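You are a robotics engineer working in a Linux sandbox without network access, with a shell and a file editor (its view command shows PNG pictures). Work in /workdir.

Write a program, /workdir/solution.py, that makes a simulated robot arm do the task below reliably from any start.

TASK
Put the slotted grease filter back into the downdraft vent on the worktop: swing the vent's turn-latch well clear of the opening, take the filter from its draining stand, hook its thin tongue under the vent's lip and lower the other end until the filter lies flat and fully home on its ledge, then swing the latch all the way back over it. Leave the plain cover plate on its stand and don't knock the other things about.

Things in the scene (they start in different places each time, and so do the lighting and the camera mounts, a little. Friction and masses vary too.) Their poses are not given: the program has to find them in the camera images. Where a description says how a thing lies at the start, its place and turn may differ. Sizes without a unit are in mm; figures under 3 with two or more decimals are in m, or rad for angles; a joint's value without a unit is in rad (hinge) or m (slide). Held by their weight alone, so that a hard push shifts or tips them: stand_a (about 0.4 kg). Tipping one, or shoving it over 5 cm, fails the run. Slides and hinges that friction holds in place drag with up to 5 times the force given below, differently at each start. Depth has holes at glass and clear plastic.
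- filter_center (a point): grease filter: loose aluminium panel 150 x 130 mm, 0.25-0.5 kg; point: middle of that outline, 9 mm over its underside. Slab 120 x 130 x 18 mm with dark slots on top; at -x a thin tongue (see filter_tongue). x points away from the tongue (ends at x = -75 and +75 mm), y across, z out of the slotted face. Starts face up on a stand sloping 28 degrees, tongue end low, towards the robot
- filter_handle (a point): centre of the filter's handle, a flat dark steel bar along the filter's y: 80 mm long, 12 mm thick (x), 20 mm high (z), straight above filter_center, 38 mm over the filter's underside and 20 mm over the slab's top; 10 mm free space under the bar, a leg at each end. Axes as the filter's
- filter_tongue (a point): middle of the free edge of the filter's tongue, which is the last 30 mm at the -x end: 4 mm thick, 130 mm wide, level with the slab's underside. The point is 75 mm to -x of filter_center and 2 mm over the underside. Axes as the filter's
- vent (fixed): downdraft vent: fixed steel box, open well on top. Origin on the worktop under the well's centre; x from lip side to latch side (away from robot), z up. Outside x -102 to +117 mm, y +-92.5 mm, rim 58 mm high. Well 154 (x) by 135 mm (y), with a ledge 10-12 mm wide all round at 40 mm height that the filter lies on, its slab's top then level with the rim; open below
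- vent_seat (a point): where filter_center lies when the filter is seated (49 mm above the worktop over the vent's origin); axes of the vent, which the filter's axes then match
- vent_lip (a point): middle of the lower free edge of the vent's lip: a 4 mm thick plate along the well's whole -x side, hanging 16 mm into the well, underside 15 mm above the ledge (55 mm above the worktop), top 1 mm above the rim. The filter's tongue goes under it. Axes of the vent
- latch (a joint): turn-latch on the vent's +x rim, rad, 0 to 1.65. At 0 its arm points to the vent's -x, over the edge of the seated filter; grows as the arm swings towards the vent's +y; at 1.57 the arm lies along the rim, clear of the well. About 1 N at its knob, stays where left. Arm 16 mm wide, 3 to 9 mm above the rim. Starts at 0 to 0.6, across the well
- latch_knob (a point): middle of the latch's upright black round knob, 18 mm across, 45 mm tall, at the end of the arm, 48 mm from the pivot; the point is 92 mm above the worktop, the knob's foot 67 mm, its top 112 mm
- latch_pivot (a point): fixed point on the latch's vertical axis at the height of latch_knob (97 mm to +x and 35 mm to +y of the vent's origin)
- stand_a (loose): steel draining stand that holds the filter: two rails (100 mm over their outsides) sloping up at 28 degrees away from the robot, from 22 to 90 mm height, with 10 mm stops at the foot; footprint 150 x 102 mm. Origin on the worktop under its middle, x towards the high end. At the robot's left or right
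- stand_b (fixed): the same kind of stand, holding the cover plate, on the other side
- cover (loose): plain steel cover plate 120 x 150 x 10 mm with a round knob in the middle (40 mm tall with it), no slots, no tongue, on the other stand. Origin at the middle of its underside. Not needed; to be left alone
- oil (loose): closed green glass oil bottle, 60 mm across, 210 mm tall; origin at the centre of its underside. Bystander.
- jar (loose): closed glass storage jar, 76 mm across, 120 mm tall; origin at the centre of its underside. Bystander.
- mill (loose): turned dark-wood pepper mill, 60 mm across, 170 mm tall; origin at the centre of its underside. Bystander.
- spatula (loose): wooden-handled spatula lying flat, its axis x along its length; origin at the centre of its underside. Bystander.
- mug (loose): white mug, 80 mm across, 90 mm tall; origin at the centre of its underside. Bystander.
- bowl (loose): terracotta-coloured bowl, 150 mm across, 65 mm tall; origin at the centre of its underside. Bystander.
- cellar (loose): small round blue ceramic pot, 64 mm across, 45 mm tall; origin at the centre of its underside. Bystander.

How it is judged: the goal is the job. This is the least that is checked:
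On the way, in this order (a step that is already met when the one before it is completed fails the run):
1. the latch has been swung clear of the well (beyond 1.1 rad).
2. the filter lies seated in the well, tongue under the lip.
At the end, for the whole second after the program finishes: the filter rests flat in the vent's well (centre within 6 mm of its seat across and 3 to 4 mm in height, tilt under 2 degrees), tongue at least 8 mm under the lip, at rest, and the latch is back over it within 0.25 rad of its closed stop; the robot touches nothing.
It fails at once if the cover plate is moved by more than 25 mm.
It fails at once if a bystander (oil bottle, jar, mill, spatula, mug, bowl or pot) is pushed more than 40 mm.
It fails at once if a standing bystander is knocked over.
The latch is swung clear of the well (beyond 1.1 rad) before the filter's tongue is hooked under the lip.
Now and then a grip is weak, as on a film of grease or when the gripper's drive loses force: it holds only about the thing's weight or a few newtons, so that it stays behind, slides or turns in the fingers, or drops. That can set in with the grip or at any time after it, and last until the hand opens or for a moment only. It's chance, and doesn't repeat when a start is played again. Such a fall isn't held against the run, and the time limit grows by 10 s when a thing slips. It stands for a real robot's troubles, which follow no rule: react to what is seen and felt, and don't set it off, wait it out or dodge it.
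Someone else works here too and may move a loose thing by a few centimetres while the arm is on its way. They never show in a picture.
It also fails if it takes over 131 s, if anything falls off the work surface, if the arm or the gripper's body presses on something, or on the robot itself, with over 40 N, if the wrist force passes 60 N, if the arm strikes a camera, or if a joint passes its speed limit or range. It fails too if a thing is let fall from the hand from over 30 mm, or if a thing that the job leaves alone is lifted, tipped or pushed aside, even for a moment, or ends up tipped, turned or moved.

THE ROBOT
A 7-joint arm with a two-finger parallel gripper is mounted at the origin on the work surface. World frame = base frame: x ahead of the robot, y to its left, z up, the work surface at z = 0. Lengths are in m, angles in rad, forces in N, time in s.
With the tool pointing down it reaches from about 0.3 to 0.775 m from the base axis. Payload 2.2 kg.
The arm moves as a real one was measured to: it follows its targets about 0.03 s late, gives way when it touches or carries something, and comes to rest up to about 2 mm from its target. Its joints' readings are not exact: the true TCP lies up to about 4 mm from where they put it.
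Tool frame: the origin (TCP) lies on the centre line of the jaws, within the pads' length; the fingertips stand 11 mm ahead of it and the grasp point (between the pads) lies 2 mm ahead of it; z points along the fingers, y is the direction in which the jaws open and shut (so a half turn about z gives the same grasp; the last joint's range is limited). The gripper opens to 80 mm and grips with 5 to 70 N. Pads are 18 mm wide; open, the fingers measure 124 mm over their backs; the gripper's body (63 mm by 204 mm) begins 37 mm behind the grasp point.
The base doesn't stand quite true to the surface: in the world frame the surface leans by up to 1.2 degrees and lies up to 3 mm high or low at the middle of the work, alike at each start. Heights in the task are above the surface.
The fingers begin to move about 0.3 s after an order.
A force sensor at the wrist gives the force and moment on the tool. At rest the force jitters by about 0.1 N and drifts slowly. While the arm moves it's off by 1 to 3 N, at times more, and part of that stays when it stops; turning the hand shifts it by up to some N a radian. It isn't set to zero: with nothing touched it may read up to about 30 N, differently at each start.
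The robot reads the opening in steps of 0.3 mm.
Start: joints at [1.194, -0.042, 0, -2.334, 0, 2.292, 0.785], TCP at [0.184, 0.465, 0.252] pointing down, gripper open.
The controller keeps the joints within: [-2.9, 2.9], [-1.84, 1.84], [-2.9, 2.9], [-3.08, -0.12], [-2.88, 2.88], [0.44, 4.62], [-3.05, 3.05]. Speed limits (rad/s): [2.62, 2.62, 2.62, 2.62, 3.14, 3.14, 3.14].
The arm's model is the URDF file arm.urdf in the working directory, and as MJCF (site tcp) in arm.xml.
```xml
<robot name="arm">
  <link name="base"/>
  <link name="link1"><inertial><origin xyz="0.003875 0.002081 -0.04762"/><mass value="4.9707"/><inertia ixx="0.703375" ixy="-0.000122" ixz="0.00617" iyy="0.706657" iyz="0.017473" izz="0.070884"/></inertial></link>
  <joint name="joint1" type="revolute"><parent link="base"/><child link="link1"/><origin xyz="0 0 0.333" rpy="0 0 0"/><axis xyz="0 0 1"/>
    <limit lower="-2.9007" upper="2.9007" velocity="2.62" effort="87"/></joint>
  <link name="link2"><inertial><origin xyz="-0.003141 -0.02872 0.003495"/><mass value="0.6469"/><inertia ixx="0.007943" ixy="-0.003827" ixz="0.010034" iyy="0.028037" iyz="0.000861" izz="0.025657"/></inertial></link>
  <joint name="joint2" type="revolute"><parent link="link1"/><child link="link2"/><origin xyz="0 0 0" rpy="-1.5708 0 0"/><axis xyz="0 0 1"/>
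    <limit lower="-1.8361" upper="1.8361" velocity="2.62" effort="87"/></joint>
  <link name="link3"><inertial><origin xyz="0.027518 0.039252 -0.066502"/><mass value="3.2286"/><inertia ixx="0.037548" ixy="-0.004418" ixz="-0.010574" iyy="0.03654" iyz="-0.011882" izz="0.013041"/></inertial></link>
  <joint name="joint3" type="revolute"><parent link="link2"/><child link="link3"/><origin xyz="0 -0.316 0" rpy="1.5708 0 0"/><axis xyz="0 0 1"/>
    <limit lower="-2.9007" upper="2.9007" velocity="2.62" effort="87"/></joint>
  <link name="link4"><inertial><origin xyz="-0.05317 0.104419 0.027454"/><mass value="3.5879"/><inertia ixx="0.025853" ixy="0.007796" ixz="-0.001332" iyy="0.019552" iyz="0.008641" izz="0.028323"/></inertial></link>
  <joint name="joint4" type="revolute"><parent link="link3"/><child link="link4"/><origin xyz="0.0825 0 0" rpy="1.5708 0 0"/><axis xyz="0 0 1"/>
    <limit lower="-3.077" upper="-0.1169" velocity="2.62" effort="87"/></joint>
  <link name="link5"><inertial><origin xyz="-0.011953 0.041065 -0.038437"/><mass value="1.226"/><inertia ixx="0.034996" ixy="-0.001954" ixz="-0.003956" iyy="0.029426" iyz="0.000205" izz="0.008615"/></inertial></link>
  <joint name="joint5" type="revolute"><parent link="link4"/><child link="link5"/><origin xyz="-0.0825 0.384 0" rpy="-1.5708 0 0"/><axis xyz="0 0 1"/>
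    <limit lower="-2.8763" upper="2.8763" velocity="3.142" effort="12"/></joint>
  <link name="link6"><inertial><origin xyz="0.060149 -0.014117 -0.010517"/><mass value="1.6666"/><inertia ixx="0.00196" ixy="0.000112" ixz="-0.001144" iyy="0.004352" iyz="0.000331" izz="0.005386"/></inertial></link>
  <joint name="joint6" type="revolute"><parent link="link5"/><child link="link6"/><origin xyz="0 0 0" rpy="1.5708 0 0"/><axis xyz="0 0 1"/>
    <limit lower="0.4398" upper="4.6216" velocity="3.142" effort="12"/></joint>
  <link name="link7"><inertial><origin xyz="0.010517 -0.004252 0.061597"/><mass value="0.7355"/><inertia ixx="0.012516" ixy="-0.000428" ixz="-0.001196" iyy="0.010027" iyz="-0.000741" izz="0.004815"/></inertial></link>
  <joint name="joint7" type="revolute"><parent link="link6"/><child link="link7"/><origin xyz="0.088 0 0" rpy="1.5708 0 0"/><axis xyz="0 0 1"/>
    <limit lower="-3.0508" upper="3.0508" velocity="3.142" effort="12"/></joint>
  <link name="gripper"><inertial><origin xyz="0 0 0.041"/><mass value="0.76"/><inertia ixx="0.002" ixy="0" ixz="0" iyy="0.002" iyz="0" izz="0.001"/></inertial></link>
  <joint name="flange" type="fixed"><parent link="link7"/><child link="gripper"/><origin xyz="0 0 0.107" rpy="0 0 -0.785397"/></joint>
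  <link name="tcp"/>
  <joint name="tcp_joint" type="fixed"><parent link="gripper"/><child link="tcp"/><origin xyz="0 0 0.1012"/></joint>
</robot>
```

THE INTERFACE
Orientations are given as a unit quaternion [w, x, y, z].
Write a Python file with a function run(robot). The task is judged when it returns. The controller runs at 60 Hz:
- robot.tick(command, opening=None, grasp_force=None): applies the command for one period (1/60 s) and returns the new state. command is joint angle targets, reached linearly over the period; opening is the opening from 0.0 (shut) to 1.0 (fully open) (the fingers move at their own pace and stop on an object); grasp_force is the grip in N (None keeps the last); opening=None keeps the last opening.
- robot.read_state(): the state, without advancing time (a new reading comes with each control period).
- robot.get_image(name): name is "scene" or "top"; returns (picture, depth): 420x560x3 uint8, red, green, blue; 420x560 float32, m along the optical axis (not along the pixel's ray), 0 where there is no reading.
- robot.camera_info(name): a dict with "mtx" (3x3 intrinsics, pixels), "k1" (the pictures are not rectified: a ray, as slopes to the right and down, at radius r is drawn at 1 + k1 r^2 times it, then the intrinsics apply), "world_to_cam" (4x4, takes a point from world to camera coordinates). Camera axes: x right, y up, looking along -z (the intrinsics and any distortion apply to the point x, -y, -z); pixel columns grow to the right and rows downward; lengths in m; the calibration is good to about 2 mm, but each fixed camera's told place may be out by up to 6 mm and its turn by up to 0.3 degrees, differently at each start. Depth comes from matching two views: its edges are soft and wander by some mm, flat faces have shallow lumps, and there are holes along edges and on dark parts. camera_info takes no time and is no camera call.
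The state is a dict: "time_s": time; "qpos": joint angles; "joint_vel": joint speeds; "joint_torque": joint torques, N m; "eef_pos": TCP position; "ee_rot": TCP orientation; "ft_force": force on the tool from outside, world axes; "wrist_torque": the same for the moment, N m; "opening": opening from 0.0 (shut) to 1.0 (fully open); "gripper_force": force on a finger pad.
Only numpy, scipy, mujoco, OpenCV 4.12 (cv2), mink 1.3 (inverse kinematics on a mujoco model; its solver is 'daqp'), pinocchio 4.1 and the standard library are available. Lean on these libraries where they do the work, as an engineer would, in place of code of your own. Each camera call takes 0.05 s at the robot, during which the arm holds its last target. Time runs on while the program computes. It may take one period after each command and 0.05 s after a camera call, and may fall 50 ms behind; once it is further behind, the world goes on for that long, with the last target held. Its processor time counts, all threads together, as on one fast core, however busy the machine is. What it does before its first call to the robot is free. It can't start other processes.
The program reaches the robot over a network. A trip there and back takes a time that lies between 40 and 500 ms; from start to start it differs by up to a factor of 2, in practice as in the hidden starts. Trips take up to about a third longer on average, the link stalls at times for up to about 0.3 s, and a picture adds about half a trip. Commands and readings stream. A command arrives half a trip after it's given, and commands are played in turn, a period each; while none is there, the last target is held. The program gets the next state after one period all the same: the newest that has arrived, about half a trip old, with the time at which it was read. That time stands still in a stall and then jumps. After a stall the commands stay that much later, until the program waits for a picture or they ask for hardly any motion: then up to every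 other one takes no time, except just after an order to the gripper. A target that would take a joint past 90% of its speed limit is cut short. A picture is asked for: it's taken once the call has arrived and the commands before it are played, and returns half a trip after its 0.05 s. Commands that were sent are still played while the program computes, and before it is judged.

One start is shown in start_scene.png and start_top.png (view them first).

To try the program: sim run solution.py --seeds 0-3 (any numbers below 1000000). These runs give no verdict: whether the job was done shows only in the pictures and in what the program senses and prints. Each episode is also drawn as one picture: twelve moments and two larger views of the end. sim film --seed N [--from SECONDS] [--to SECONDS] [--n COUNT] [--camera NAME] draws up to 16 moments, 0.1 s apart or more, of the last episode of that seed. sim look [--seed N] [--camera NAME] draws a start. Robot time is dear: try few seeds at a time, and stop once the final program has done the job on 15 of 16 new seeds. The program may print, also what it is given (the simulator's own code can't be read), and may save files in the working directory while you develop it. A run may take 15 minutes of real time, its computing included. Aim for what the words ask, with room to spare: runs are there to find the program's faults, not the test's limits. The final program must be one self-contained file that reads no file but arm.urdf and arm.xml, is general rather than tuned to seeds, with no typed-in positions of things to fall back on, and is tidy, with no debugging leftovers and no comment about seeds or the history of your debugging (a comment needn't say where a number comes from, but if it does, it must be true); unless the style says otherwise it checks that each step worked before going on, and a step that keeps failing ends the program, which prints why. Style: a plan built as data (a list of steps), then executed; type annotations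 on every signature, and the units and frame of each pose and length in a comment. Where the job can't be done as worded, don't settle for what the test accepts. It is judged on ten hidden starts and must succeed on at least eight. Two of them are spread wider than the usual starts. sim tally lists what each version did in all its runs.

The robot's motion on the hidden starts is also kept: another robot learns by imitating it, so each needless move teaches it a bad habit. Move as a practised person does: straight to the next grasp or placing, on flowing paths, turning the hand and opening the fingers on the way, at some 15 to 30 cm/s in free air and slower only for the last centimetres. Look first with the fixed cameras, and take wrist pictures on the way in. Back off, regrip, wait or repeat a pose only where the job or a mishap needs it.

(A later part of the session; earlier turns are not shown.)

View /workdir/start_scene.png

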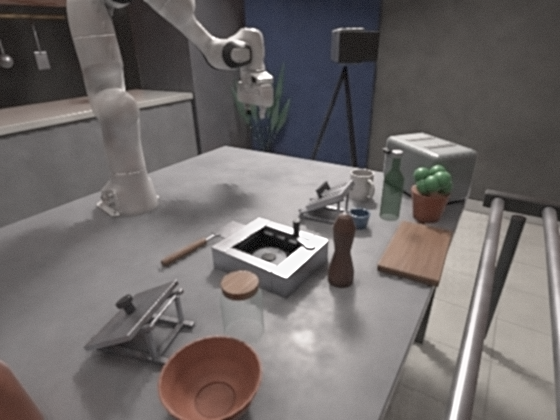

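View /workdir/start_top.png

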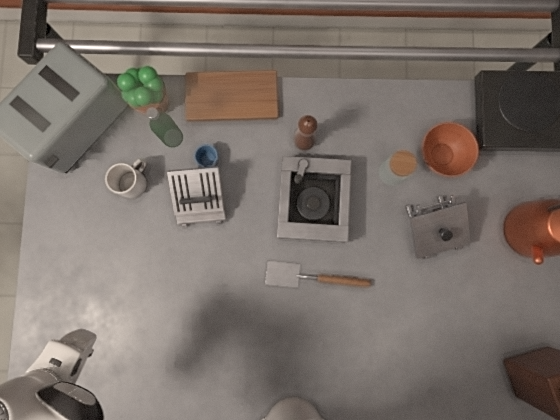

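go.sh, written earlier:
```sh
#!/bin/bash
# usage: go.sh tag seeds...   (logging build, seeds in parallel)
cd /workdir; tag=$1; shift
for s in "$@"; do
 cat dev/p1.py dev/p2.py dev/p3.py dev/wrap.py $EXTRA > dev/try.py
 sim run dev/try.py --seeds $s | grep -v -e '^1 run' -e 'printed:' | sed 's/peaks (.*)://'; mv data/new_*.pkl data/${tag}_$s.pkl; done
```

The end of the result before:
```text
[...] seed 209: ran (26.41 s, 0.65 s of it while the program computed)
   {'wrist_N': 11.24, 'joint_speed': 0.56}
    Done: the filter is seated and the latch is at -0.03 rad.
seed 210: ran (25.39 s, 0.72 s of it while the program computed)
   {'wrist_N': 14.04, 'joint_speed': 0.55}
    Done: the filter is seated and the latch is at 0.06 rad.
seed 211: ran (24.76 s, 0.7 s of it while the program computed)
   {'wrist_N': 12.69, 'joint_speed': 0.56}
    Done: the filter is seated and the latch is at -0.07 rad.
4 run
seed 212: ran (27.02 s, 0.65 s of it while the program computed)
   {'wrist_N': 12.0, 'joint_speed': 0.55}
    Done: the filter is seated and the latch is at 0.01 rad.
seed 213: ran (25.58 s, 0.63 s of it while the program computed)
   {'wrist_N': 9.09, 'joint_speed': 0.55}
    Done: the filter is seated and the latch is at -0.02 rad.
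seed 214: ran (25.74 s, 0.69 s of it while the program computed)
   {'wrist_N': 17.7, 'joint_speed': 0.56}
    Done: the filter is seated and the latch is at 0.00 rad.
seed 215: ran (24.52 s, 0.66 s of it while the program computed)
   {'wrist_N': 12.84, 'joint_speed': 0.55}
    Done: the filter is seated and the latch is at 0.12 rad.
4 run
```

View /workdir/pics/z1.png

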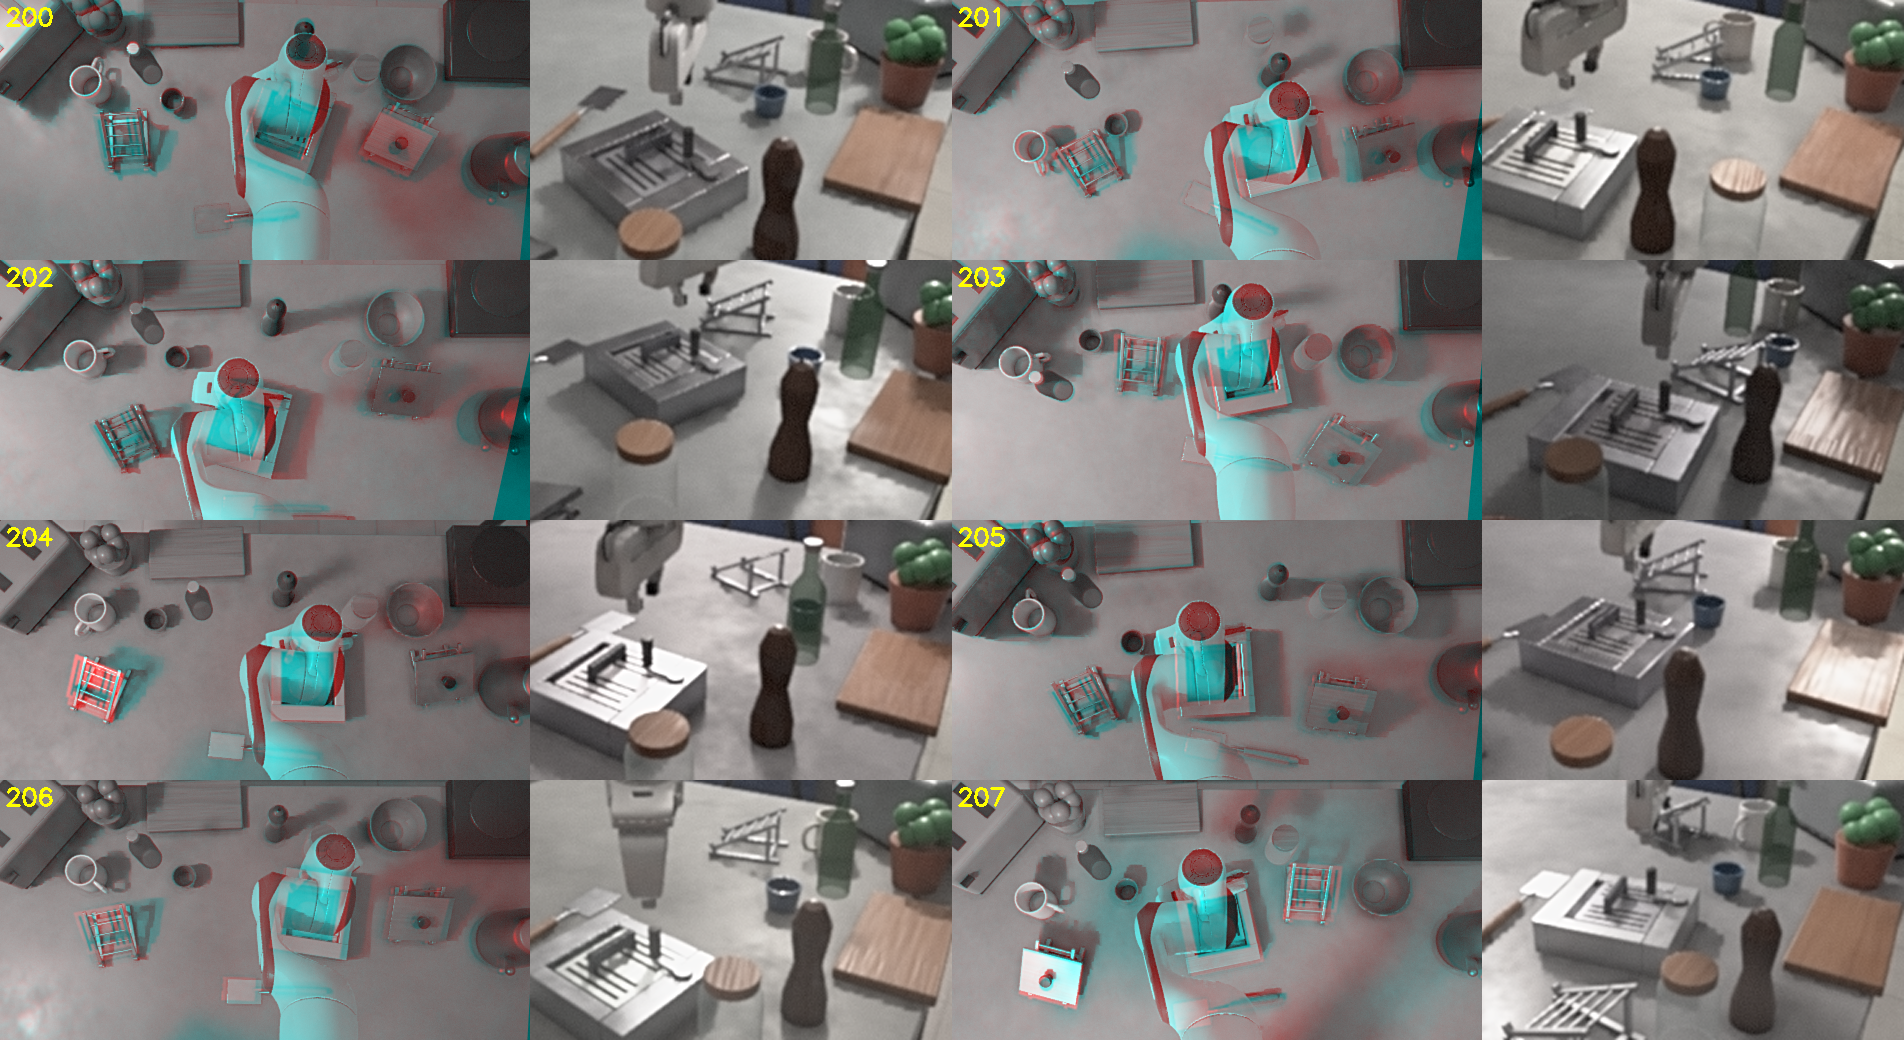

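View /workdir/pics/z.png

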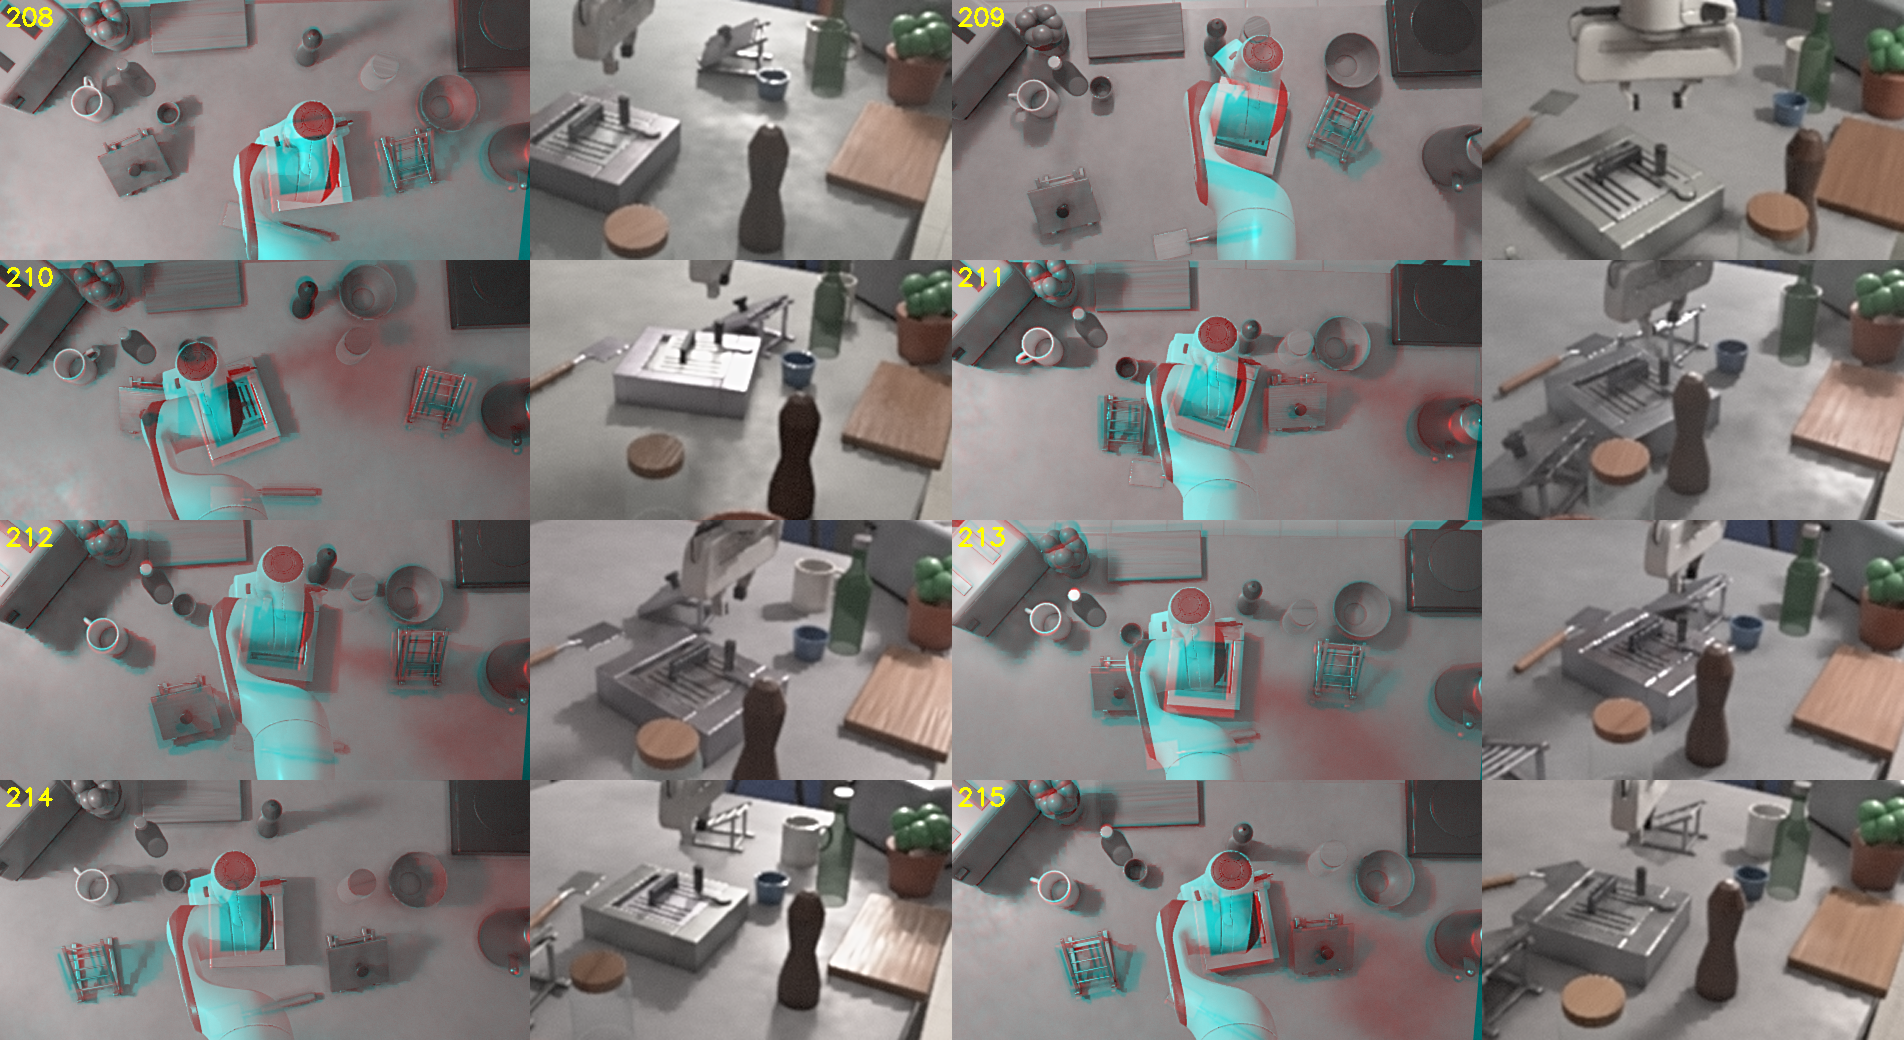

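```bash
cd /workdir; rm -rf __pycache__; sim tally | tail -40; python - <<'E'
import ast
t=ast.parse(open("/workdir/solution.py").read())
print([f.name for f in ast.walk(t) if isinstance(f,ast.FunctionDef) and (f.returns is None or any(a.annotation is None and a.arg!="self" for a in f.args.args))])
E
grep -n -i -E 'seed|print\(|open\(' solution.py
```

```text
versions 1-4: 18 runs
version 5, dev/try.py: 1 runs, on seeds 6; peak wrist force 7 N, highest fall 169 mm, largest shift of a thing to be left alone 0 mm
version 6, dev/try.py: 1 runs, on seeds 7; peak wrist force 8 N, highest fall 2 mm, largest shift of a thing to be left alone 0 mm
version 7, dev/try.py: 1 runs, on seeds 8; peak wrist force 19 N, highest fall 21 mm, largest shift of a thing to be left alone 3 mm
version 8, dev/try.py: 1 runs, on seeds 9; peak wrist force 14 N, highest fall 0 mm, largest shift of a thing to be left alone 0 mm
version 9, dev/try.py: 1 runs, on seeds 6; peak wrist force 23 N, highest fall 55 mm, largest shift of a thing to be left alone 0 mm
version 10, dev/try.py: 1 runs, on seeds 8; peak wrist force 17 N, highest fall 20 mm, largest shift of a thing to be left alone 3 mm
version 11, dev/try.py: 1 runs, on seeds 10; peak wrist force 6 N, highest fall 44 mm, largest shift of a thing to be left alone 0 mm
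version 12, dev/try.py: 1 runs, on seeds 11; peak wrist force 9 N, highest fall 0 mm, largest shift of a thing to be left alone 3 mm
version 13, solution.py: 8 runs, on seeds 100-107; peak wrist force 18 N, highest fall 0 mm, largest shift of a thing to be left alone 4 mm
version 14, dev/try.py: 2 runs, on seeds 104,107; peak wrist force 17 N, highest fall 0 mm, largest shift of a thing to be left alone 2 mm
version 15, dev/try.py: 3 runs, on seeds 0,4,104; peak wrist force 14 N, highest fall 0 mm, largest shift of a thing to be left alone 7 mm
version 16, solution.py as it stands: 16 runs, on seeds 200-215; peak wrist force 18 N, highest fall 0 mm, largest shift of a thing to be left alone 5 mm
[]
737:    def solve(self, frame: Array, seed: Array, posture: Array, weights: Array, rounds: int) -> tuple[Array, float]:
738:        """Joint angles (rad) near `seed` for a hand pose (bench frame), drawn to `posture`; and the pose error."""
739:        self.solver.update(seed)
750:    def plain_joints(self, frame: Array, seed: Array | None = None) -> tuple[Array, float]:
752:        if seed is None:
755:            seed = np.array([bearing, 0.3, 0, -2.1, 0, 2.5, np.clip(-np.pi / 4 - yaw, -2.9, 2.9)])
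756:        return self.solve(frame, seed, np.zeros(7), 0.006 * PLAINNESS, 30)
971:def choose_grasp(job: Job, seed: Array | None = None) -> Array:
974:    `seed` is the joint angles (rad) to come from, once the hand is over the filter.
978:        first = job.arm.plain_joints(above, seed)[0]
980:        travel = norm(last - first) + (0 if seed is None else norm(first - seed))       # rad
1149:            print(f"{job.arm.state['time_s']:.1f} s, {step.name}: {failure}")
1151:                print(f"Giving up: '{step.name}' failed {step.tries} times; the last time, {failure}.")
1154:    print(f"Done: the filter is seated and the latch is at {job.latch:.2f} rad.")
```

```bash
cd /workdir && sim tally | tail -40; ls data; cat dev/rp.py; cat dev/go.sh
```

```bash
cd /workdir && cat solution.py | sed -n 1,620p
```

```bash
cd /workdir && cat solution.py | sed -n 620,1200p
```

```text
versions 1-4: 18 runs
version 5, dev/try.py: 1 runs, on seeds 6; peak wrist force 7 N, highest fall 169 mm, largest shift of a thing to be left alone 0 mm
version 6, dev/try.py: 1 runs, on seeds 7; peak wrist force 8 N, highest fall 2 mm, largest shift of a thing to be left alone 0 mm
version 7, dev/try.py: 1 runs, on seeds 8; peak wrist force 19 N, highest fall 21 mm, largest shift of a thing to be left alone 3 mm
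version 8, dev/try.py: 1 runs, on seeds 9; peak wrist force 14 N, highest fall 0 mm, largest shift of a thing to be left alone 0 mm
version 9, dev/try.py: 1 runs, on seeds 6; peak wrist force 23 N, highest fall 55 mm, largest shift of a thing to be left alone 0 mm
version 10, dev/try.py: 1 runs, on seeds 8; peak wrist force 17 N, highest fall 20 mm, largest shift of a thing to be left alone 3 mm
version 11, dev/try.py: 1 runs, on seeds 10; peak wrist force 6 N, highest fall 44 mm, largest shift of a thing to be left alone 0 mm
version 12, dev/try.py: 1 runs, on seeds 11; peak wrist force 9 N, highest fall 0 mm, largest shift of a thing to be left alone 3 mm
version 13, solution.py: 8 runs, on seeds 100-107; peak wrist force 18 N, highest fall 0 mm, largest shift of a thing to be left alone 4 mm
version 14, dev/try.py: 2 runs, on seeds 104,107; peak wrist force 17 N, highest fall 0 mm, largest shift of a thing to be left alone 2 mm
version 15, dev/try.py: 3 runs, on seeds 0,4,104; peak wrist force 14 N, highest fall 0 mm, largest shift of a thing to be left alone 7 mm
version 16, solution.py as it stands: 16 runs, on seeds 200-215; peak wrist force 18 N, highest fall 0 mm, largest shift of a thing to be left alone 5 mm
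a_0.pkl
a_3.pkl
b_1.pkl
b_2.pkl
b_4.pkl
b_5.pkl
f_6.pkl
f_7.pkl
f_8.pkl
f_9.pkl
g_10.pkl
g_11.pkl
g_6.pkl
g_8.pkl
h_104.pkl
h_107.pkl
i_0.pkl
i_104.pkl
i_4.pkl
s0.pkl
s1.pkl
s10.pkl
s11.pkl
s2.pkl
s3.pkl
s4.pkl
s5.pkl
s6.pkl
s7.pkl
s8.pkl
s9.pkl
import sys,pickle,time
exec(open("solution.py").read().replace("from __future__ import annotations",""))
np.set_printoptions(precision=2,suppress=True,linewidth=220)
class R:
    def __init__(s,L): s.L=L;s.i=0
    def read_state(s): return s.L["imgs"][max(s.i-1,0)][3]
    def camera_info(s,n): return s.L[n+"_info"]
    def get_image(s,n): s.i+=1;return s.L["imgs"][s.i-1][2]
def open_log(name):
    L=pickle.load(open(f"data/{name}.pkl","rb"));r=R(L);job=Job(r,Arm(r));survey(job);return L,job
def view(L,job,i):
    t,n,im,st=L["imgs"][i];job.arm.sent.appendleft(L["ticks"][max(t-1,0)][0]);return View(*im,L[n+"_info"],job.cameras[n])
#!/bin/bash
# usage: go.sh tag seeds...   (logging build, seeds in parallel)
cd /workdir; tag=$1; shift
for s in "$@"; do
 cat solution.py dev/wrap.py dev/hooks.py $EXTRA > dev/try.py
 sim run dev/try.py --seeds $s | grep -v -e '^1 run' -e 'printed:' | sed 's/peaks (.*)://'; mv data/new_*.pkl data/${tag}_$s.pkl; done
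```

```text
"""Put the grease filter back into the downdraft vent and latch it.

Lengths are in m, angles in rad, forces in N and times in s. A pose is a 4x4 matrix;
"coords" are the same as six numbers: x, y, z (m) and yaw, pitch, roll (rad).
Frames:
  world   the robot's base.
  bench   the work surface as the cameras see it: z = 0 on it, axes nearly the world's.
  vent    origin on the surface under the well's centre, x from lip to latch, z up.
  filter  origin at filter_center, x away from the tongue, z out of the slotted face.
  hand    origin at the grasp point, x along the jaws' travel, z from fingers to wrist.
"""
from __future__ import annotations

from collections import deque
from dataclasses import dataclass, field
from typing import Any, Callable, NamedTuple, Sequence

import cv2
import mink
import mujoco
import numpy as np
from numpy.linalg import inv, norm
from scipy.spatial.transform import Rotation

cv2.setNumThreads(1)
Array = np.ndarray

# Vent, m in the vent frame.
RIM_Z = 0.058
LEDGE_Z = 0.040
WELL_X, WELL_Y = 0.077, 0.0675          # half sizes
LIP_X = -0.061                          # the lip's free edge
VENT_X, VENT_Y = (-0.102, 0.117), 0.0925
PIVOT = np.array([0.097, 0.035])        # the latch's axis
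LATCH_ARM = 0.048                       # from the axis to the knob
KNOB_WIDTH, KNOB_TOP_Z = 0.018, 0.112

# Filter, m in the filter frame. The slots were measured in the top camera's pictures.
SLAB_X, SLAB_Y, SLAB_TOP = (-0.045, 0.075), 0.065, 0.009
TONGUE_TIP = np.array([-0.075, 0.0, -0.009])    # middle of the lower free edge
HANDLE_Z = 0.029
HANDLE_WIDTH = 0.012
SLOT_X = (-0.0342, 0.0642)
SLOT_YS = (-0.052, -0.036, -0.020, 0.020, 0.036, 0.052)
STAND_SLOPE = np.radians(28.0)          # rad


class Failure(Exception):
    """A step did not work: why, and the name of the step to go on from (None: the same one)."""

    def __init__(self, reason: str, resume: str | None = None) -> None:
        super().__init__(reason)
        self.resume = resume


# ---------------------------------------------------------------- geometry

def pose(position: Sequence[float] = (0, 0, 0), rotvec: Sequence[float] = (0, 0, 0)) -> Array:
    """Pose from a position (m) and a rotation vector (rad)."""
    result = np.eye(4)
    result[:3, :3] = cv2.Rodrigues(np.array(rotvec, float))[0]
    result[:3, 3] = position
    return result


def from_coords(coords: Sequence[float]) -> Array:
    """Pose(s) from x, y, z (m) and yaw, pitch, roll (rad) along the last axis."""
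    coords = np.asarray(coords, float)
    result = np.tile(np.eye(4), coords.shape[:-1] + (1, 1))
    result[..., :3, :3] = Rotation.from_euler("ZYX", coords[..., 3:]).as_matrix()
    result[..., :3, 3] = coords[..., :3]
    return result


def to_coords(frame: Array) -> Array:
    """x, y, z (m) and yaw, pitch, roll (rad) of a pose."""
    return np.r_[frame[:3, 3], Rotation.from_matrix(frame[:3, :3]).as_euler("ZYX")]


def apply(frame: Array, points: Array) -> Array:
    """Points (m) given in `frame`, expressed in that frame's parent."""
    return np.asarray(points) @ frame[:3, :3].T + frame[:3, 3]


def grid(xs: Sequence[float], ys: Sequence[float], zs: Sequence[float]) -> Array:
    """All combinations of the coordinates (m), as rows."""
    return np.stack(np.meshgrid(xs, ys, zs, indexing="ij"), -1).reshape(-1, 3)


def fit_plane(points: Array, centre: Array, bands: Sequence[float]) -> Array:
    """Pose of the plane through `points` (m), its origin above or below `centre` (m).

    Points further from the plane than each of `bands` (m) in turn are left out.
    """
    design = np.c_[points[:, :2] - centre[:2], np.ones(len(points))]
    plane = np.array([0.0, 0.0, centre[2]])
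    for band in bands:
        near = abs(points[:, 2] - design @ plane) < band
        plane = np.linalg.lstsq(design[near], points[near, 2], rcond=None)[0]
    slope = max(norm(plane[:2]), 1e-9)
    return pose((*centre[:2], plane[2]), np.array([plane[1], -plane[0], 0]) * np.arctan(slope) / slope)


def knob_at(angle: float | Array) -> Array:
    """x, y (m, vent frame) of the latch's knob at a latch angle (rad)."""
    return PIVOT + LATCH_ARM * np.stack([-np.cos(angle), np.sin(angle)], -1)


# ---------------------------------------------------------------- pictures

def sample(image: Array, pixels: Array) -> Array:
    """Bilinear values of `image` at `pixels` (column, row along the last axis)."""
    flat = pixels.reshape(-1, pixels.shape[-2], 2).astype(np.float32)
    return cv2.remap(image, flat, None, cv2.INTER_LINEAR).reshape(pixels.shape[:-1])


class View:
    """One colour and depth picture; `camera` is the camera's pose in the bench frame."""

    def __init__(self, rgb: Array, depth: Array, info: dict[str, Any], camera: Array) -> None:
        self.rgb, self.depth, self.camera = rgb, depth, camera
        self.focal, self.centre = np.diag(info["mtx"])[:2], info["mtx"][:2, 2]     # pixels
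        self.k1 = float(info["k1"])
        self.shade = np.log(cv2.cvtColor(rgb, cv2.COLOR_RGB2GRAY).astype(np.float32) + 30)
        self.valid = depth > 0
        share = cv2.blur(self.valid.astype(np.float32), (3, 3))
        self.smooth = np.where(share > 0.5, cv2.blur(depth, (3, 3)) / np.maximum(share, 0.5), 0)
        self.nearest = cv2.erode(np.where(self.smooth > 0, self.smooth, np.float32(9)), np.ones((3, 3)))
        self.nearest[cv2.blur(share, (7, 7)) < 0.3] = 0     # wide holes are glass, which hides things

    def cloud(self, stride: int = 1) -> Array:
        """The point (m, bench frame) that each `stride`th pixel shows; the camera's place at holes."""
        rows, cols = np.mgrid[:self.depth.shape[0]:stride, :self.depth.shape[1]:stride]
        x, y = (cols - self.centre[0]) / self.focal[0], (rows - self.centre[1]) / self.focal[1]
        radius2, stretch = x * x + y * y, 1.0
        for _ in range(3):
            stretch = 1 + self.k1 * radius2 / stretch ** 2
        depth = self.depth[::stride, ::stride]
        return apply(self.camera, np.stack([x / stretch * depth, -y / stretch * depth, -depth], -1))

    def project(self, points: Array) -> tuple[Array, Array]:
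        """Pixels and depths (m) of points (m, bench frame)."""
        local = (points - self.camera[:3, 3]) @ self.camera[:3, :3]
        depth = -local[..., 2]
        slopes = local[..., :2] / depth[..., None] * (1, -1)
        stretch = 1 + self.k1 * (slopes ** 2).sum(-1, keepdims=True)
        return slopes * stretch * self.focal + self.centre, depth

    def unhidden(self, points: Array, slack: float) -> Array:
        """Which points (m, bench frame) have nothing more than `slack` (m) in front of them."""
        pixels, depth = self.project(points)
        return sample(self.nearest, pixels) > depth - slack


# ---------------------------------------------------------------- fitting shapes to pictures

STEP_EDGE, DARK_LINE, LINE_END = 0, 1, 2    # seen from above, a line's end has the dark on its left


@dataclass
class Shape:
    """What a thing looks like; all in m in its own frame."""
    marks: Array        # n x 5 x 3: points along short straight pieces of edges and lines
    kinds: Array        # n: STEP_EDGE, DARK_LINE or LINE_END
    sigmas: Array       # n: how well each piece can be located, pixels
    faces: Array        # m x 3: points well inside faces that look along +z
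    boxes: Array        # k x 2 x 3: low and high corners of the solid parts


def make_shape(lines: Sequence[tuple], faces: Array, boxes: Sequence[tuple]) -> Shape:
    """Cut `lines` (start in m, end in m, kind, sigma in pixels) into pieces of about 2 cm."""
    marks, kinds, sigmas = [], [], []
    for start, end, kind, sigma in lines:
        count = max(1, round(norm(np.subtract(end, start)) / 0.02))
        marks.extend(np.linspace(start, end, 5 * count).reshape(count, 5, 3))
        kinds += [kind] * count
        sigmas += [sigma] * count
    return Shape(np.array(marks), np.array(kinds), np.array(sigmas), faces, np.array(boxes))


def vent_shape() -> Shape:
    """The rim's outer and inner edges, leaving out where the latch may be."""
    (x0, x1), y, z = VENT_X, VENT_Y, RIM_Z
    lines = [((x0, -0.085, z), (x0, 0.085, z), STEP_EDGE, 0.5),
             ((x1, -0.085, z), (x1, 0.015, z), STEP_EDGE, 0.5),
             ((LIP_X, -0.06, z + 0.001), (LIP_X, 0.06, z + 0.001), STEP_EDGE, 0.4),
             ((WELL_X, -0.06, z), (WELL_X, 0.015, z), STEP_EDGE, 0.5),
             ((-0.095, -y, z), (0.11, -y, z), STEP_EDGE, 0.5),
             ((-0.095, y, z), (0.07, y, z), STEP_EDGE, 0.5),
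             ((-0.055, -WELL_Y, z), (0.07, -WELL_Y, z), STEP_EDGE, 0.5),
             ((-0.055, WELL_Y, z), (0.035, WELL_Y, z), STEP_EDGE, 0.5)]
    faces = np.r_[grid([-0.084], np.linspace(-0.07, 0.07, 8), [z]),
                  grid([0.097], np.linspace(-0.07, 0.0, 4), [z])]
    return make_shape(lines, faces, [((x0, -y, 0), (x1, y, z - 0.001))])


def filter_shape() -> Shape:
    """The slots, their ends and the outline."""
    (x0, x1), y, z = SLAB_X, SLAB_Y, SLAB_TOP
    lines = [((x1, -0.06, z), (x1, 0.06, z), STEP_EDGE, 0.7),
             ((x1, -0.06, -z), (x1, 0.06, -z), STEP_EDGE, 0.7),
             ((-0.075, -0.06, -0.005), (-0.075, 0.06, -0.005), STEP_EDGE, 1.0)]
    for side in (-y, y):
        lines += [((-0.04, side, z), (0.07, side, z), STEP_EDGE, 0.7),
                  ((-0.07, side, -z), (0.07, side, -z), STEP_EDGE, 0.7)]
    for slot in SLOT_YS:
        lines += [((-0.031, slot, z), (-0.013, slot, z), DARK_LINE, 0.3),
                  ((0.012, slot, z), (0.061, slot, z), DARK_LINE, 0.3)]
        lines += [((end, slot - half, z), (end, slot + half, z), LINE_END, 0.3)
                  for end, half in zip(SLOT_X, (-0.001, 0.001))]
    faces = np.r_[grid([0.03, 0.045, 0.06], np.linspace(-0.05, 0.05, 7), [z]),
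                  grid([-0.03, -0.01, 0.01], [-0.053, 0.053], [z]),
                  grid([-0.03], [-0.03, -0.01, 0.01, 0.03], [z])]
    boxes = [((x0, -y, -z), (x1, y, z)), ((-0.075, -y, -z), (x0, y, -0.005)),
             ((-0.009, -0.043, z), (0.009, 0.043, 0.042))]
    return make_shape(lines, faces, boxes)


VENT_SHAPE, FILTER_SHAPE = vent_shape(), filter_shape()
SECOND_VIEW_SLACK = (0.003, 0.003, 0.001)   # m, shape's frame: how well the two cameras agree
PROFILE = np.arange(-6.0, 6.01, 0.25)       # pixels across a mark


def facing(points: Array, eye: Array, boxes: Array) -> Array:
    """Which points are not hidden from `eye` by `boxes` (all m, in one frame)."""
    ray = (eye - points)[..., None, :] + 1e-9
    inset = 0.0005
    low = (boxes[:, 0] + inset - points[..., None, :]) / ray
    high = (boxes[:, 1] - inset - points[..., None, :]) / ray
    enter, leave = np.minimum(low, high).max(-1), np.maximum(low, high).min(-1)
    return ~((enter < leave) & (leave > 0)).any(-1)


@dataclass
class Evidence:
    """How a shape at some pose compares with one picture."""
    misfits: Array      # in standard deviations
    slopes: Array       # their derivatives by a shift (m) and a turn (rad) in the shape's frame
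    slots: int          # pieces of dark line found where they belong
    agreeing: float     # weight of the marks and face points that agree with the picture
    expected: float     # weight of those that should be in sight


def locate_marks(view: View, pixels: Array, across: Array, kinds: Array, reach: float) -> tuple[Array, Array]:
    """Offset (pixels, along `across`) and contrast of the edge or dark line near each row of `pixels`."""
    profile = sample(view.shade, pixels[:, :, None] + PROFILE[:, None] * across[:, None, None]).mean(1)
    profile = cv2.GaussianBlur(profile, (9, 1), 1.5)
    fall = profile[:, 5:-11] - profile[:, 11:-5]
    before, on, after = profile[:, :-16], profile[:, 8:-8], profile[:, 16:]
    dip = np.where(np.minimum(before, after) > on, (before + after) / 2 - on, 0)
    response, offsets = np.choose(kinds[:, None], [abs(fall), dip, fall.clip(0)]), PROFILE[9:-9]
    left, middle, right = response[:, :-2], response[:, 1:-1], response[:, 2:]
    peaks = np.where((middle > left) & (middle >= right), middle, 0)
    at = np.arange(len(pixels)), (peaks * np.exp(-0.5 * (offsets / reach) ** 2)).argmax(1)
    bend = np.maximum(2 * middle[at] - left[at] - right[at], 1e-9)
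    return offsets[at[1]] + np.clip(0.125 * (right[at] - left[at]) / bend, -0.25, 0.25), peaks[at]


def measure(view: View, shape: Shape, frame: Array, reach: float) -> Evidence:
    """Compare `shape` at `frame` (bench frame) with a picture, looking `reach` pixels about."""
    eye = apply(inv(frame), view.camera[:3, 3])     # m, shape's frame
    seen = (facing(shape.marks, eye, shape.boxes) & view.unhidden(apply(frame, shape.marks), 0.045)).all(1)
    face_on = np.clip((eye[2] / norm(eye) - 0.12) / 0.25, 0, 1)     # a face seen edge-on shows little
    pixels, depth = view.project(apply(frame, shape.faces))
    height = (depth - sample(view.smooth, pixels)) / depth * (eye[2] - shape.faces[:, 2])    # m off the face
    shown = face_on * (facing(shape.faces, eye, shape.boxes) & view.unhidden(apply(frame, shape.faces), 0.045))
    weight = shown * (abs(height) < 0.012) / (0.003 * depth ** 2 + 0.001) / np.hypot(1, height / 0.004)
    normal = np.tile((0.0, 0.0, 1.0), (len(height), 1))
    misfits, slopes = height * weight, np.c_[normal, np.cross(shape.faces, normal)] * weight[:, None]
    agreeing, expected = 0.5 * shown @ np.exp(-0.5 * (height / (0.004 * reach)) ** 2), 0.5 * shown.sum()
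    if not seen.any():
        return Evidence(misfits, slopes, 0, agreeing, expected)
    marks, dark = shape.marks[seen], shape.kinds[seen] == DARK_LINE
    pixels = view.project(apply(frame, marks))[0]
    across = (pixels[:, -1] - pixels[:, 0])[:, ::-1] * (1, -1)
    across /= norm(across, axis=1, keepdims=True)
    shift, contrast = locate_marks(view, pixels, across, shape.kinds[seen], reach)
    shown = np.where(shape.kinds[seen] == STEP_EDGE, 1, face_on)
    strength = shown * np.minimum(contrast / 0.15, 1) * (contrast > 0.04)
    weight = strength / shape.sigmas[seen] / np.hypot(1, shift / (0.6 * reach))
    nudged = view.project(apply(frame, marks[:, 2:3] + 1e-4 * np.eye(3)))[0]
    gradient = ((nudged - pixels[:, 2:3]) * across[:, None]).sum(-1) / 1e-4
    agreeing += (strength * np.exp(-0.5 * (shift / (0.6 * reach)) ** 2) * (1 + dark)).sum()
    return Evidence(np.r_[misfits, shift * weight],
                    np.r_[slopes, np.c_[gradient, np.cross(marks[:, 2], gradient)] * weight[:, None]],
                    int((dark & (strength > 0.5) & (abs(shift) < 0.6)).sum()), agreeing, expected + shown @ (1 + dark))


class Fit:
    """A shape's pose (bench frame), with the evidence for it summed over the pictures."""

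    def __init__(self, frame: Array, parts: Sequence[Evidence]) -> None:
        self.frame = frame
        self.slots = sum(part.slots for part in parts)
        self.expected = sum(part.expected for part in parts)
        self.support = sum(part.agreeing for part in parts) - 0.3 * self.expected       # beyond chance
< truncated lines 297-346 >
...            yaws: Array) -> tuple[float, Array, float]:
    """Slide and turn the pattern draw(x, y), of `radius` (m), over an image of `pitch` m a cell.

    Returns the best correlation, its place (m from the first cell) and its turn (rad).
    """
    half = round(radius / pitch)
    x, y = np.mgrid[-half:half + 1, -half:half + 1] * pitch
    best = (-np.inf, np.zeros(2), 0.0)
    for yaw in yaws:
        cos, sin = np.cos(yaw), np.sin(yaw)
        pattern = draw(cos * x + sin * y, cos * y - sin * x).astype(np.float32)
        _, score, _, (col, row) = cv2.minMaxLoc(cv2.matchTemplate(image, pattern, cv2.TM_CCORR))
        score /= float(np.maximum(pattern, 0).sum())
        if score > best[0]:
            best = (score, (np.array([row, col]) + half) * pitch, yaw)
    return best


def rim_pattern(x: Array, y: Array) -> Array:
    """Positive on the vent's rim, negative in its well and round it (m, vent frame)."""
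    outside = np.maximum(np.maximum(VENT_X[0] - x, x - VENT_X[1]), abs(y) - VENT_Y)
    well = (x > LIP_X) & (x < WELL_X) & (abs(y) < WELL_Y)
    return np.where(well, -0.7, np.where(outside < 0, 1.0, -0.7 * (outside < 0.012)))


def find_vent(top: View) -> Array:
    """Pose of the vent in the bench frame."""
    heights = height_map(top.cloud()[top.valid])
    rim = cv2.resize((abs(heights - RIM_Z - 0.002) < 0.012).astype(np.float32), None, fx=0.5, fy=0.5,
                     interpolation=cv2.INTER_AREA)
    score, place, yaw = best_match(rim, 2 * CELL, rim_pattern, 0.17, np.radians(np.arange(-72, 73, 4)))
    if score < 0.45:
        raise Failure("the vent is not to be seen")
    frame = pose((*(MAP_LOW + CELL + place), 0), (0, 0, yaw))
    for _ in range(2):
        frame = refine([top], VENT_SHAPE, frame, ON_BENCH).frame
    return frame


def register(view: View, vent: Array) -> Array:
    """Pose of the vent (bench frame) in a view whose camera may be 2 cm off from seeing it at `vent`."""
    points = view.cloud(2).reshape(-1, 3)
    local = apply(inv(vent), points[norm(points - vent[:3, 3], axis=1) < 0.2])
    local = local[abs(local[:, 2] - RIM_Z) < 0.004]
    shifts = grid(*[np.arange(-0.021, 0.022, 0.003)] * 2, [0.0])
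    moved = local[None] - shifts[:, None]
    frame = vent @ pose(shifts[rim_pattern(moved[..., 0], moved[..., 1]).sum(1).argmax()])
    for _ in range(2):
        frame = refine([view], VENT_SHAPE, frame, (*ON_BENCH[:5], 1e-5)).frame
    return frame


def find_latch(views: Sequence[View], vent: Array) -> float | None:
    """The latch's angle (rad), or None if its knob is hidden."""
    angles = []
    for view in views:
        local = apply(inv(vent), view.cloud()[view.valid])
        local = local[(abs(local[:, 2] - 0.099) < 0.017) & (norm(local[:, :2] - PIVOT, axis=1) < 0.075)]
        ray = local - apply(inv(vent), view.camera[:3, 3])
        spokes = (local + 0.007 * ray / norm(ray, axis=1, keepdims=True))[:, :2] - PIVOT    # m, to the knob's axis
        angle = np.arctan2(spokes[:, 1], -spokes[:, 0])
        angle = angle[(abs(norm(spokes, axis=1) - LATCH_ARM) < 0.014) & (angle > -0.35) & (angle < 2.0)]
        if len(angle) >= 12 and np.mean(abs(angle - np.median(angle)) < 0.25) > 0.7:
            angles.append(float(np.median(angle)))
    return float(np.mean(angles)) if angles else None


def slot_pattern(x: Array, y: Array) -> Array:
    """Positive on the filter's slots, negative on the rest of the slab (m from the slab's middle)."""
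    off = abs(abs(y)[..., None] - np.array(SLOT_YS[3:])).min(-1)
    slots = np.exp(-0.5 * (off / 0.0025) ** 2) * (abs(x) < 0.05)
    return (slots - 0.3) * ((abs(x) < 0.058) & (abs(y) < 0.061))


def dark_lines(view: View) -> Array:
    """How much each pixel is part of a thin dark line, 0 to 1."""
    return np.clip(cv2.morphologyEx(view.shade, cv2.MORPH_BLACKHAT, np.ones((5, 5))) / 0.35, 0, 1)


def match_slots(view: View, plane: Array, reach: float, yaws: Array) -> tuple[float, Array]:
    """Look for the slots in the x-y plane of `plane` (bench frame), within `reach` (m) of its origin.

    Returns the match's score and the pose (bench frame) of the middle of the slab's top.
    """
    pitch, radius = 0.002, 0.084
    steps = np.arange(-reach - radius, reach + radius + pitch / 2, pitch)
    points = apply(plane, grid(steps, steps, [0.0])).reshape(len(steps), len(steps), 3)
    image = sample(dark_lines(view), view.project(points)[0]) * view.unhidden(points, 0.05)
    score, place, yaw = best_match(image, pitch, slot_pattern, radius, yaws)
    return score, plane @ pose((*(place + steps[0]), 0), (0, 0, yaw))


SLAB_MIDDLE = pose((sum(SLAB_X) / 2, 0, SLAB_TOP))      # pose in the filter frame
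LYING_FREE = (0.01, 0.01, 0.01, 0.1, 0.1, 0.1)          # m and rad: trust in a roughly known pose


def settle_filter(views: Sequence[View], guess: Array) -> Fit:
    """Fit the filter near `guess` (bench frame), at the stand's slope unless the pictures speak against it."""
    fit = refine(views, FILTER_SHAPE, guess, LYING_FREE)
    coords = to_coords(fit.frame)
    if norm(coords[4:] - (-STAND_SLOPE, 0)) > 0.14:
        return fit
    sloped = refine(views, FILTER_SHAPE, from_coords((*coords[:4], -STAND_SLOPE, 0)),
                    (0.01, 0.01, 0.01, 0.004, 0.004, 0.05))
    return fit if fit.support > sloped.support + 6 else sloped


def handle_evidence(view: View, frame: Array) -> float:
    """How much the picture shows a dark, raised handle where a filter at `frame` (bench frame) has it."""
    pixels, depth = view.project(apply(frame, grid([-0.003, 0.003], np.linspace(-0.012, 0.012, 5), [HANDLE_Z])))
    gap = np.clip(sample(view.smooth, pixels) - depth, 0, 0.03)     # m
    return float(-sample(view.shade, pixels).mean() - gap.mean() / 0.02)


def find_filter(top: View) -> Fit | None:
    """Search the whole picture for the filter lying face up."""
    cloud = top.cloud()
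    grey = cv2.cvtColor(top.rgb, cv2.COLOR_RGB2HSV)[..., 1] < 90
    possible = grey & (abs(cloud[..., 2] - 0.075) < 0.065) & (abs(norm(cloud[..., :2], axis=-1) - 0.55) < 0.35)
    density = cv2.GaussianBlur(dark_lines(top) * possible, (0, 0), 10)
    fits = []
    for _ in range(6):
        col, row = cv2.minMaxLoc(density)[3]
        cv2.circle(density, (col, row), 28, 0, -1)
        window = np.s_[max(row - 15, 0):row + 16, max(col - 15, 0):col + 16]
        points = cloud[window][possible[window]]
        if len(points) < 300:
            continue
        plane = fit_plane(points, np.median(points, 0), (0.05, 0.012, 0.007, 0.005, 0.005))
        score, middle = match_slots(top, plane, 0.04, np.radians(np.arange(-90, 90, 5)))
        if score < 0.12:
            continue
        ends = [middle @ pose(rotvec=(0, 0, turn)) @ inv(SLAB_MIDDLE) for turn in (0, np.pi)]
        guess = max(ends, key=lambda frame: handle_evidence(top, frame))
        fits.append(settle_filter([top], refine([top], FILTER_SHAPE, guess, LYING_FREE).frame))
        if fits[-1].support > 35:
            break
    return max((fit for fit in fits if fit.slots >= 8 and fit.support > 20), key=lambda fit: fit.support, default=None)


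def track_filter(top: View, last: Array) -> Array | None:
    """Pose of the filter, perhaps partly hidden, within some centimetres of `last` (bench frame); None if gone."""
    before = last @ SLAB_MIDDLE
    middle = match_slots(top, before, 0.07, np.radians(np.arange(-28, 29, 4)))[1]
    # It slid over the surface, so it keeps its height and slope.
    ray = middle[:3, 3] - top.camera[:3, 3]
    place = middle[:3, 3] + ray * (before[2, 3] - middle[2, 3]) / ray[2]
    guess = from_coords((*place, to_coords(middle)[3], *to_coords(last)[4:])) @ inv(SLAB_MIDDLE)
    trust = (0.01, 0.01, 0.005, 0.02, 0.02, 0.1)        # m and rad, filter frame
    stayed, moved = (settle_filter([top], refine([top], FILTER_SHAPE, start, trust).frame)
                     for start in (last, guess))
    best = moved if moved.support > stayed.support + 5 else stayed
    if best.convincing():
        return best.frame
    unchanged = Fit(last, [measure(top, FILTER_SHAPE, last, 1.0)])
    return last if unchanged.expected < 12 or unchanged.support > 0.15 * unchanged.expected else None


def find_held_filter(top: View, scene: View, hand: Array, grip: Array, jolted: bool) -> Fit:
    """Fit the filter in the hand (bench frame), where it was gripped at `grip` (hand frame) but may have slipped."""
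    expected = hand @ grip

    def merit(fit: Fit) -> float:
        return fit.support - 0.5 * (norm((fit.frame - expected)[:3, 3]) / 0.007) ** 2

    def best(guesses: Sequence[Array], judges: Sequence[View], count: int, roll_trust: float) -> Fit:
        rough = sorted((Fit(guess, [measure(view, FILTER_SHAPE, guess, 2.0) for view in judges]) for guess in guesses),
                       key=merit, reverse=True)
        trust = (0.005, 0.005, 0.004, roll_trust, 0.006, 0.008)     # the flat pads fix pitch and yaw
        return max((refine([top, scene], FILTER_SHAPE, fit.frame, trust) for fit in rough[:count]), key=merit)

    shifts = grid(np.arange(-0.012, 0.013, 0.004), np.arange(-0.02, 0.021, 0.004), [0.0])       # m, filter frame
    firm = best([expected @ pose(shift) for shift in shifts], [top], 3, 0.006)
    doubt = jolted or not firm.convincing()
    slipped = best([firm.frame @ pose((0, side, rise), (roll, 0, 0))
                    for side in (np.arange(-0.016, 0.017, 0.004) if doubt else [0.0])
                    for rise in (-0.008, -0.002, 0.004) for roll in np.radians(np.arange(-30, 31, 6))],
                   [top, scene], 8 if doubt else 3, 0.08)
    return slipped if merit(slipped) > merit(firm) + (1 if jolted else 6) else firm


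def lies_flush(view: View, vent: Array) -> bool | None:
    """Whether a slab's top fills the well level with the rim; None if too little of the well is in sight."""
    local = apply(inv(vent), view.cloud()[view.valid])
    local = local[(local[:, 2] < 0.09) & (norm(local[:, :2], axis=1) < 0.1)]
    errors = []
    for x in (-0.028, 0.04):
        for y in (-0.042, 0.0, 0.042):
            heights = local[(abs(local[:, :2] - (x, y)) < (0.012, 0.016)).all(1), 2]
            if len(heights) >= 25:
                errors.append(abs(np.percentile(heights, 35) - RIM_Z))
    return bool(sorted(errors)[-2] < 0.005) if len(errors) >= 3 else None


def calibrate(views: dict[str, View]) -> tuple[Array, Array]:
    """Correct the cameras' poses (given in the world frame) so that both agree on surface and vent.

    Leaves the cameras' poses in the bench frame. Returns the bench's pose in the world frame
    and the vent's pose in the bench frame, each the mean of what the two cameras say.
    """
    benches = []
    for view in views.values():
        benches.append(find_bench(view))
        view.camera = inv(benches[-1]) @ view.camera
    vents = {"top": find_vent(views["top"])}
    vents["scene"] = register(views["scene"], vents["top"])
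    coords = [to_coords(frame) for frame in vents.values()]
    vent = from_coords(np.r_[np.mean(coords, 0)[:3], coords[0][3:]])
    for name, view in views.items():
        view.camera = vent @ inv(vents[name]) @ view.camera
    return from_coords(np.mean([to_coords(frame) for frame in benches], 0)), vent


# ---------------------------------------------------------------- keeping clear

FAST, LEAVE, NEAR = 0.27, 0.16, 0.1         # m/s: in free air, moving off, and for the last centimetres
MARGIN_STEP, MARGIN_STEPS = 0.008, 6        # m; clearance is graded in this many steps
# Points (m, hand frame) on the underside of the gripper's body and the wrist; HAND_POINTS adds the fingertips.
BODY_POINTS = np.r_[grid(np.linspace(-0.102, 0.102, 11), [-0.032, 0.0, 0.032], [0.037]),
                    grid([-0.02, 0.0, 0.02], [-0.046, 0.046], [0.1]),
                    grid([-0.12, -0.09, -0.06], [-0.05, 0.0, 0.05], [0.17])]
HAND_POINTS = np.r_[BODY_POINTS, grid([-0.04, -0.02, 0.02, 0.04], [0.0], [-0.009])]
# Points (m, filter frame) on the filter's underside.
FILTER_POINTS = grid(np.linspace(-0.075, 0.075, 7), np.linspace(-SLAB_Y, SLAB_Y, 6), [-0.009])


class Leg(NamedTuple):
    """One stretch of the hand's path."""
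    goal: Array                             # hand coords, bench frame
    speed: float                            # m/s
    bend: Sequence[float] = (0, 0, 0)       # m, bench frame: how far its middle lies off the straight line

    def path(self, start: Array, count: int) -> Array:
        """Hand coords (bench frame) from `start` to the goal in `count` steps."""
        share = np.linspace(0, 1, count + 1)[:, None]
        return start + share * (self.goal - start) + np.sin(np.pi * share).clip(0) ** 0.8 * (*self.bend, 0, 0, 0)


class Obstacles:
    """Heights (m, bench frame) of all that stands on the surface, wherever the top camera has seen it."""

    def __init__(self) -> None:
        self.heights = np.zeros(MAP_SIZE, np.float32)
        self.floors = np.zeros((MARGIN_STEPS, *MAP_SIZE), np.float32)

    def update(self, top: View, arm: Array, filter_frame: Array | None) -> None:
        """Take in a picture, leaving out the arm (points along it, m) and the filter (pose); bench frame."""
        close, around = np.zeros((2, *top.depth.shape), np.uint8)
        for pixel, depth in zip(*top.project(arm)):
            for mask, radius in ((close, 0.075), (around, 0.16)):       # m
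                cv2.circle(mask, tuple(pixel.astype(int).tolist()), int(radius * top.focal[0] / depth), 1, -1)
        cloud = top.cloud()
        outline = cv2.dilate(around & top.valid & (cloud[..., 2] > 0.25), np.ones((15, 15)))    # depth smears at edges
        points = cloud[top.valid & (close == 0) & (outline == 0)]
        if filter_frame is not None:
            local = apply(inv(filter_frame), points)
            on_filter = (abs(local) < (0.085, 0.075, 0.05)).all(1)
            points[on_filter, 2] -= np.maximum(local[on_filter, 2] + 0.012, 0)
        self.heights = np.maximum(self.heights, height_map(points))
        self.grow()

    def move_knob(self, vent: Array, before: float, after: float) -> None:
        """Note that the latch of the vent (bench frame) has swung between two angles (rad)."""
        for angle, radius, height in ((before, 0.022, RIM_Z + 0.01), (after, 0.012, KNOB_TOP_Z)):       # m
            row, col = (apply(vent, (*knob_at(angle), 0))[:2] - MAP_LOW) / CELL
            cv2.circle(self.heights, (int(col), int(row)), round(radius / CELL), height, -1)
        self.grow()

    def grow(self) -> None:
        """Work out how low a point may go (m, bench frame) for each grade of clearance."""
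        # Of the glass bottle only the cap has depth: add its body, up to the shoulder, under what is that tall.
        solid = np.maximum(self.heights, 0.16 * cv2.dilate((self.heights > 0.19).astype(np.float32), disc(0.02)))
        self.floors = np.stack([cv2.dilate(solid, disc(step * MARGIN_STEP)) + 0.5 * step * MARGIN_STEP
                                for step in range(MARGIN_STEPS)])
```

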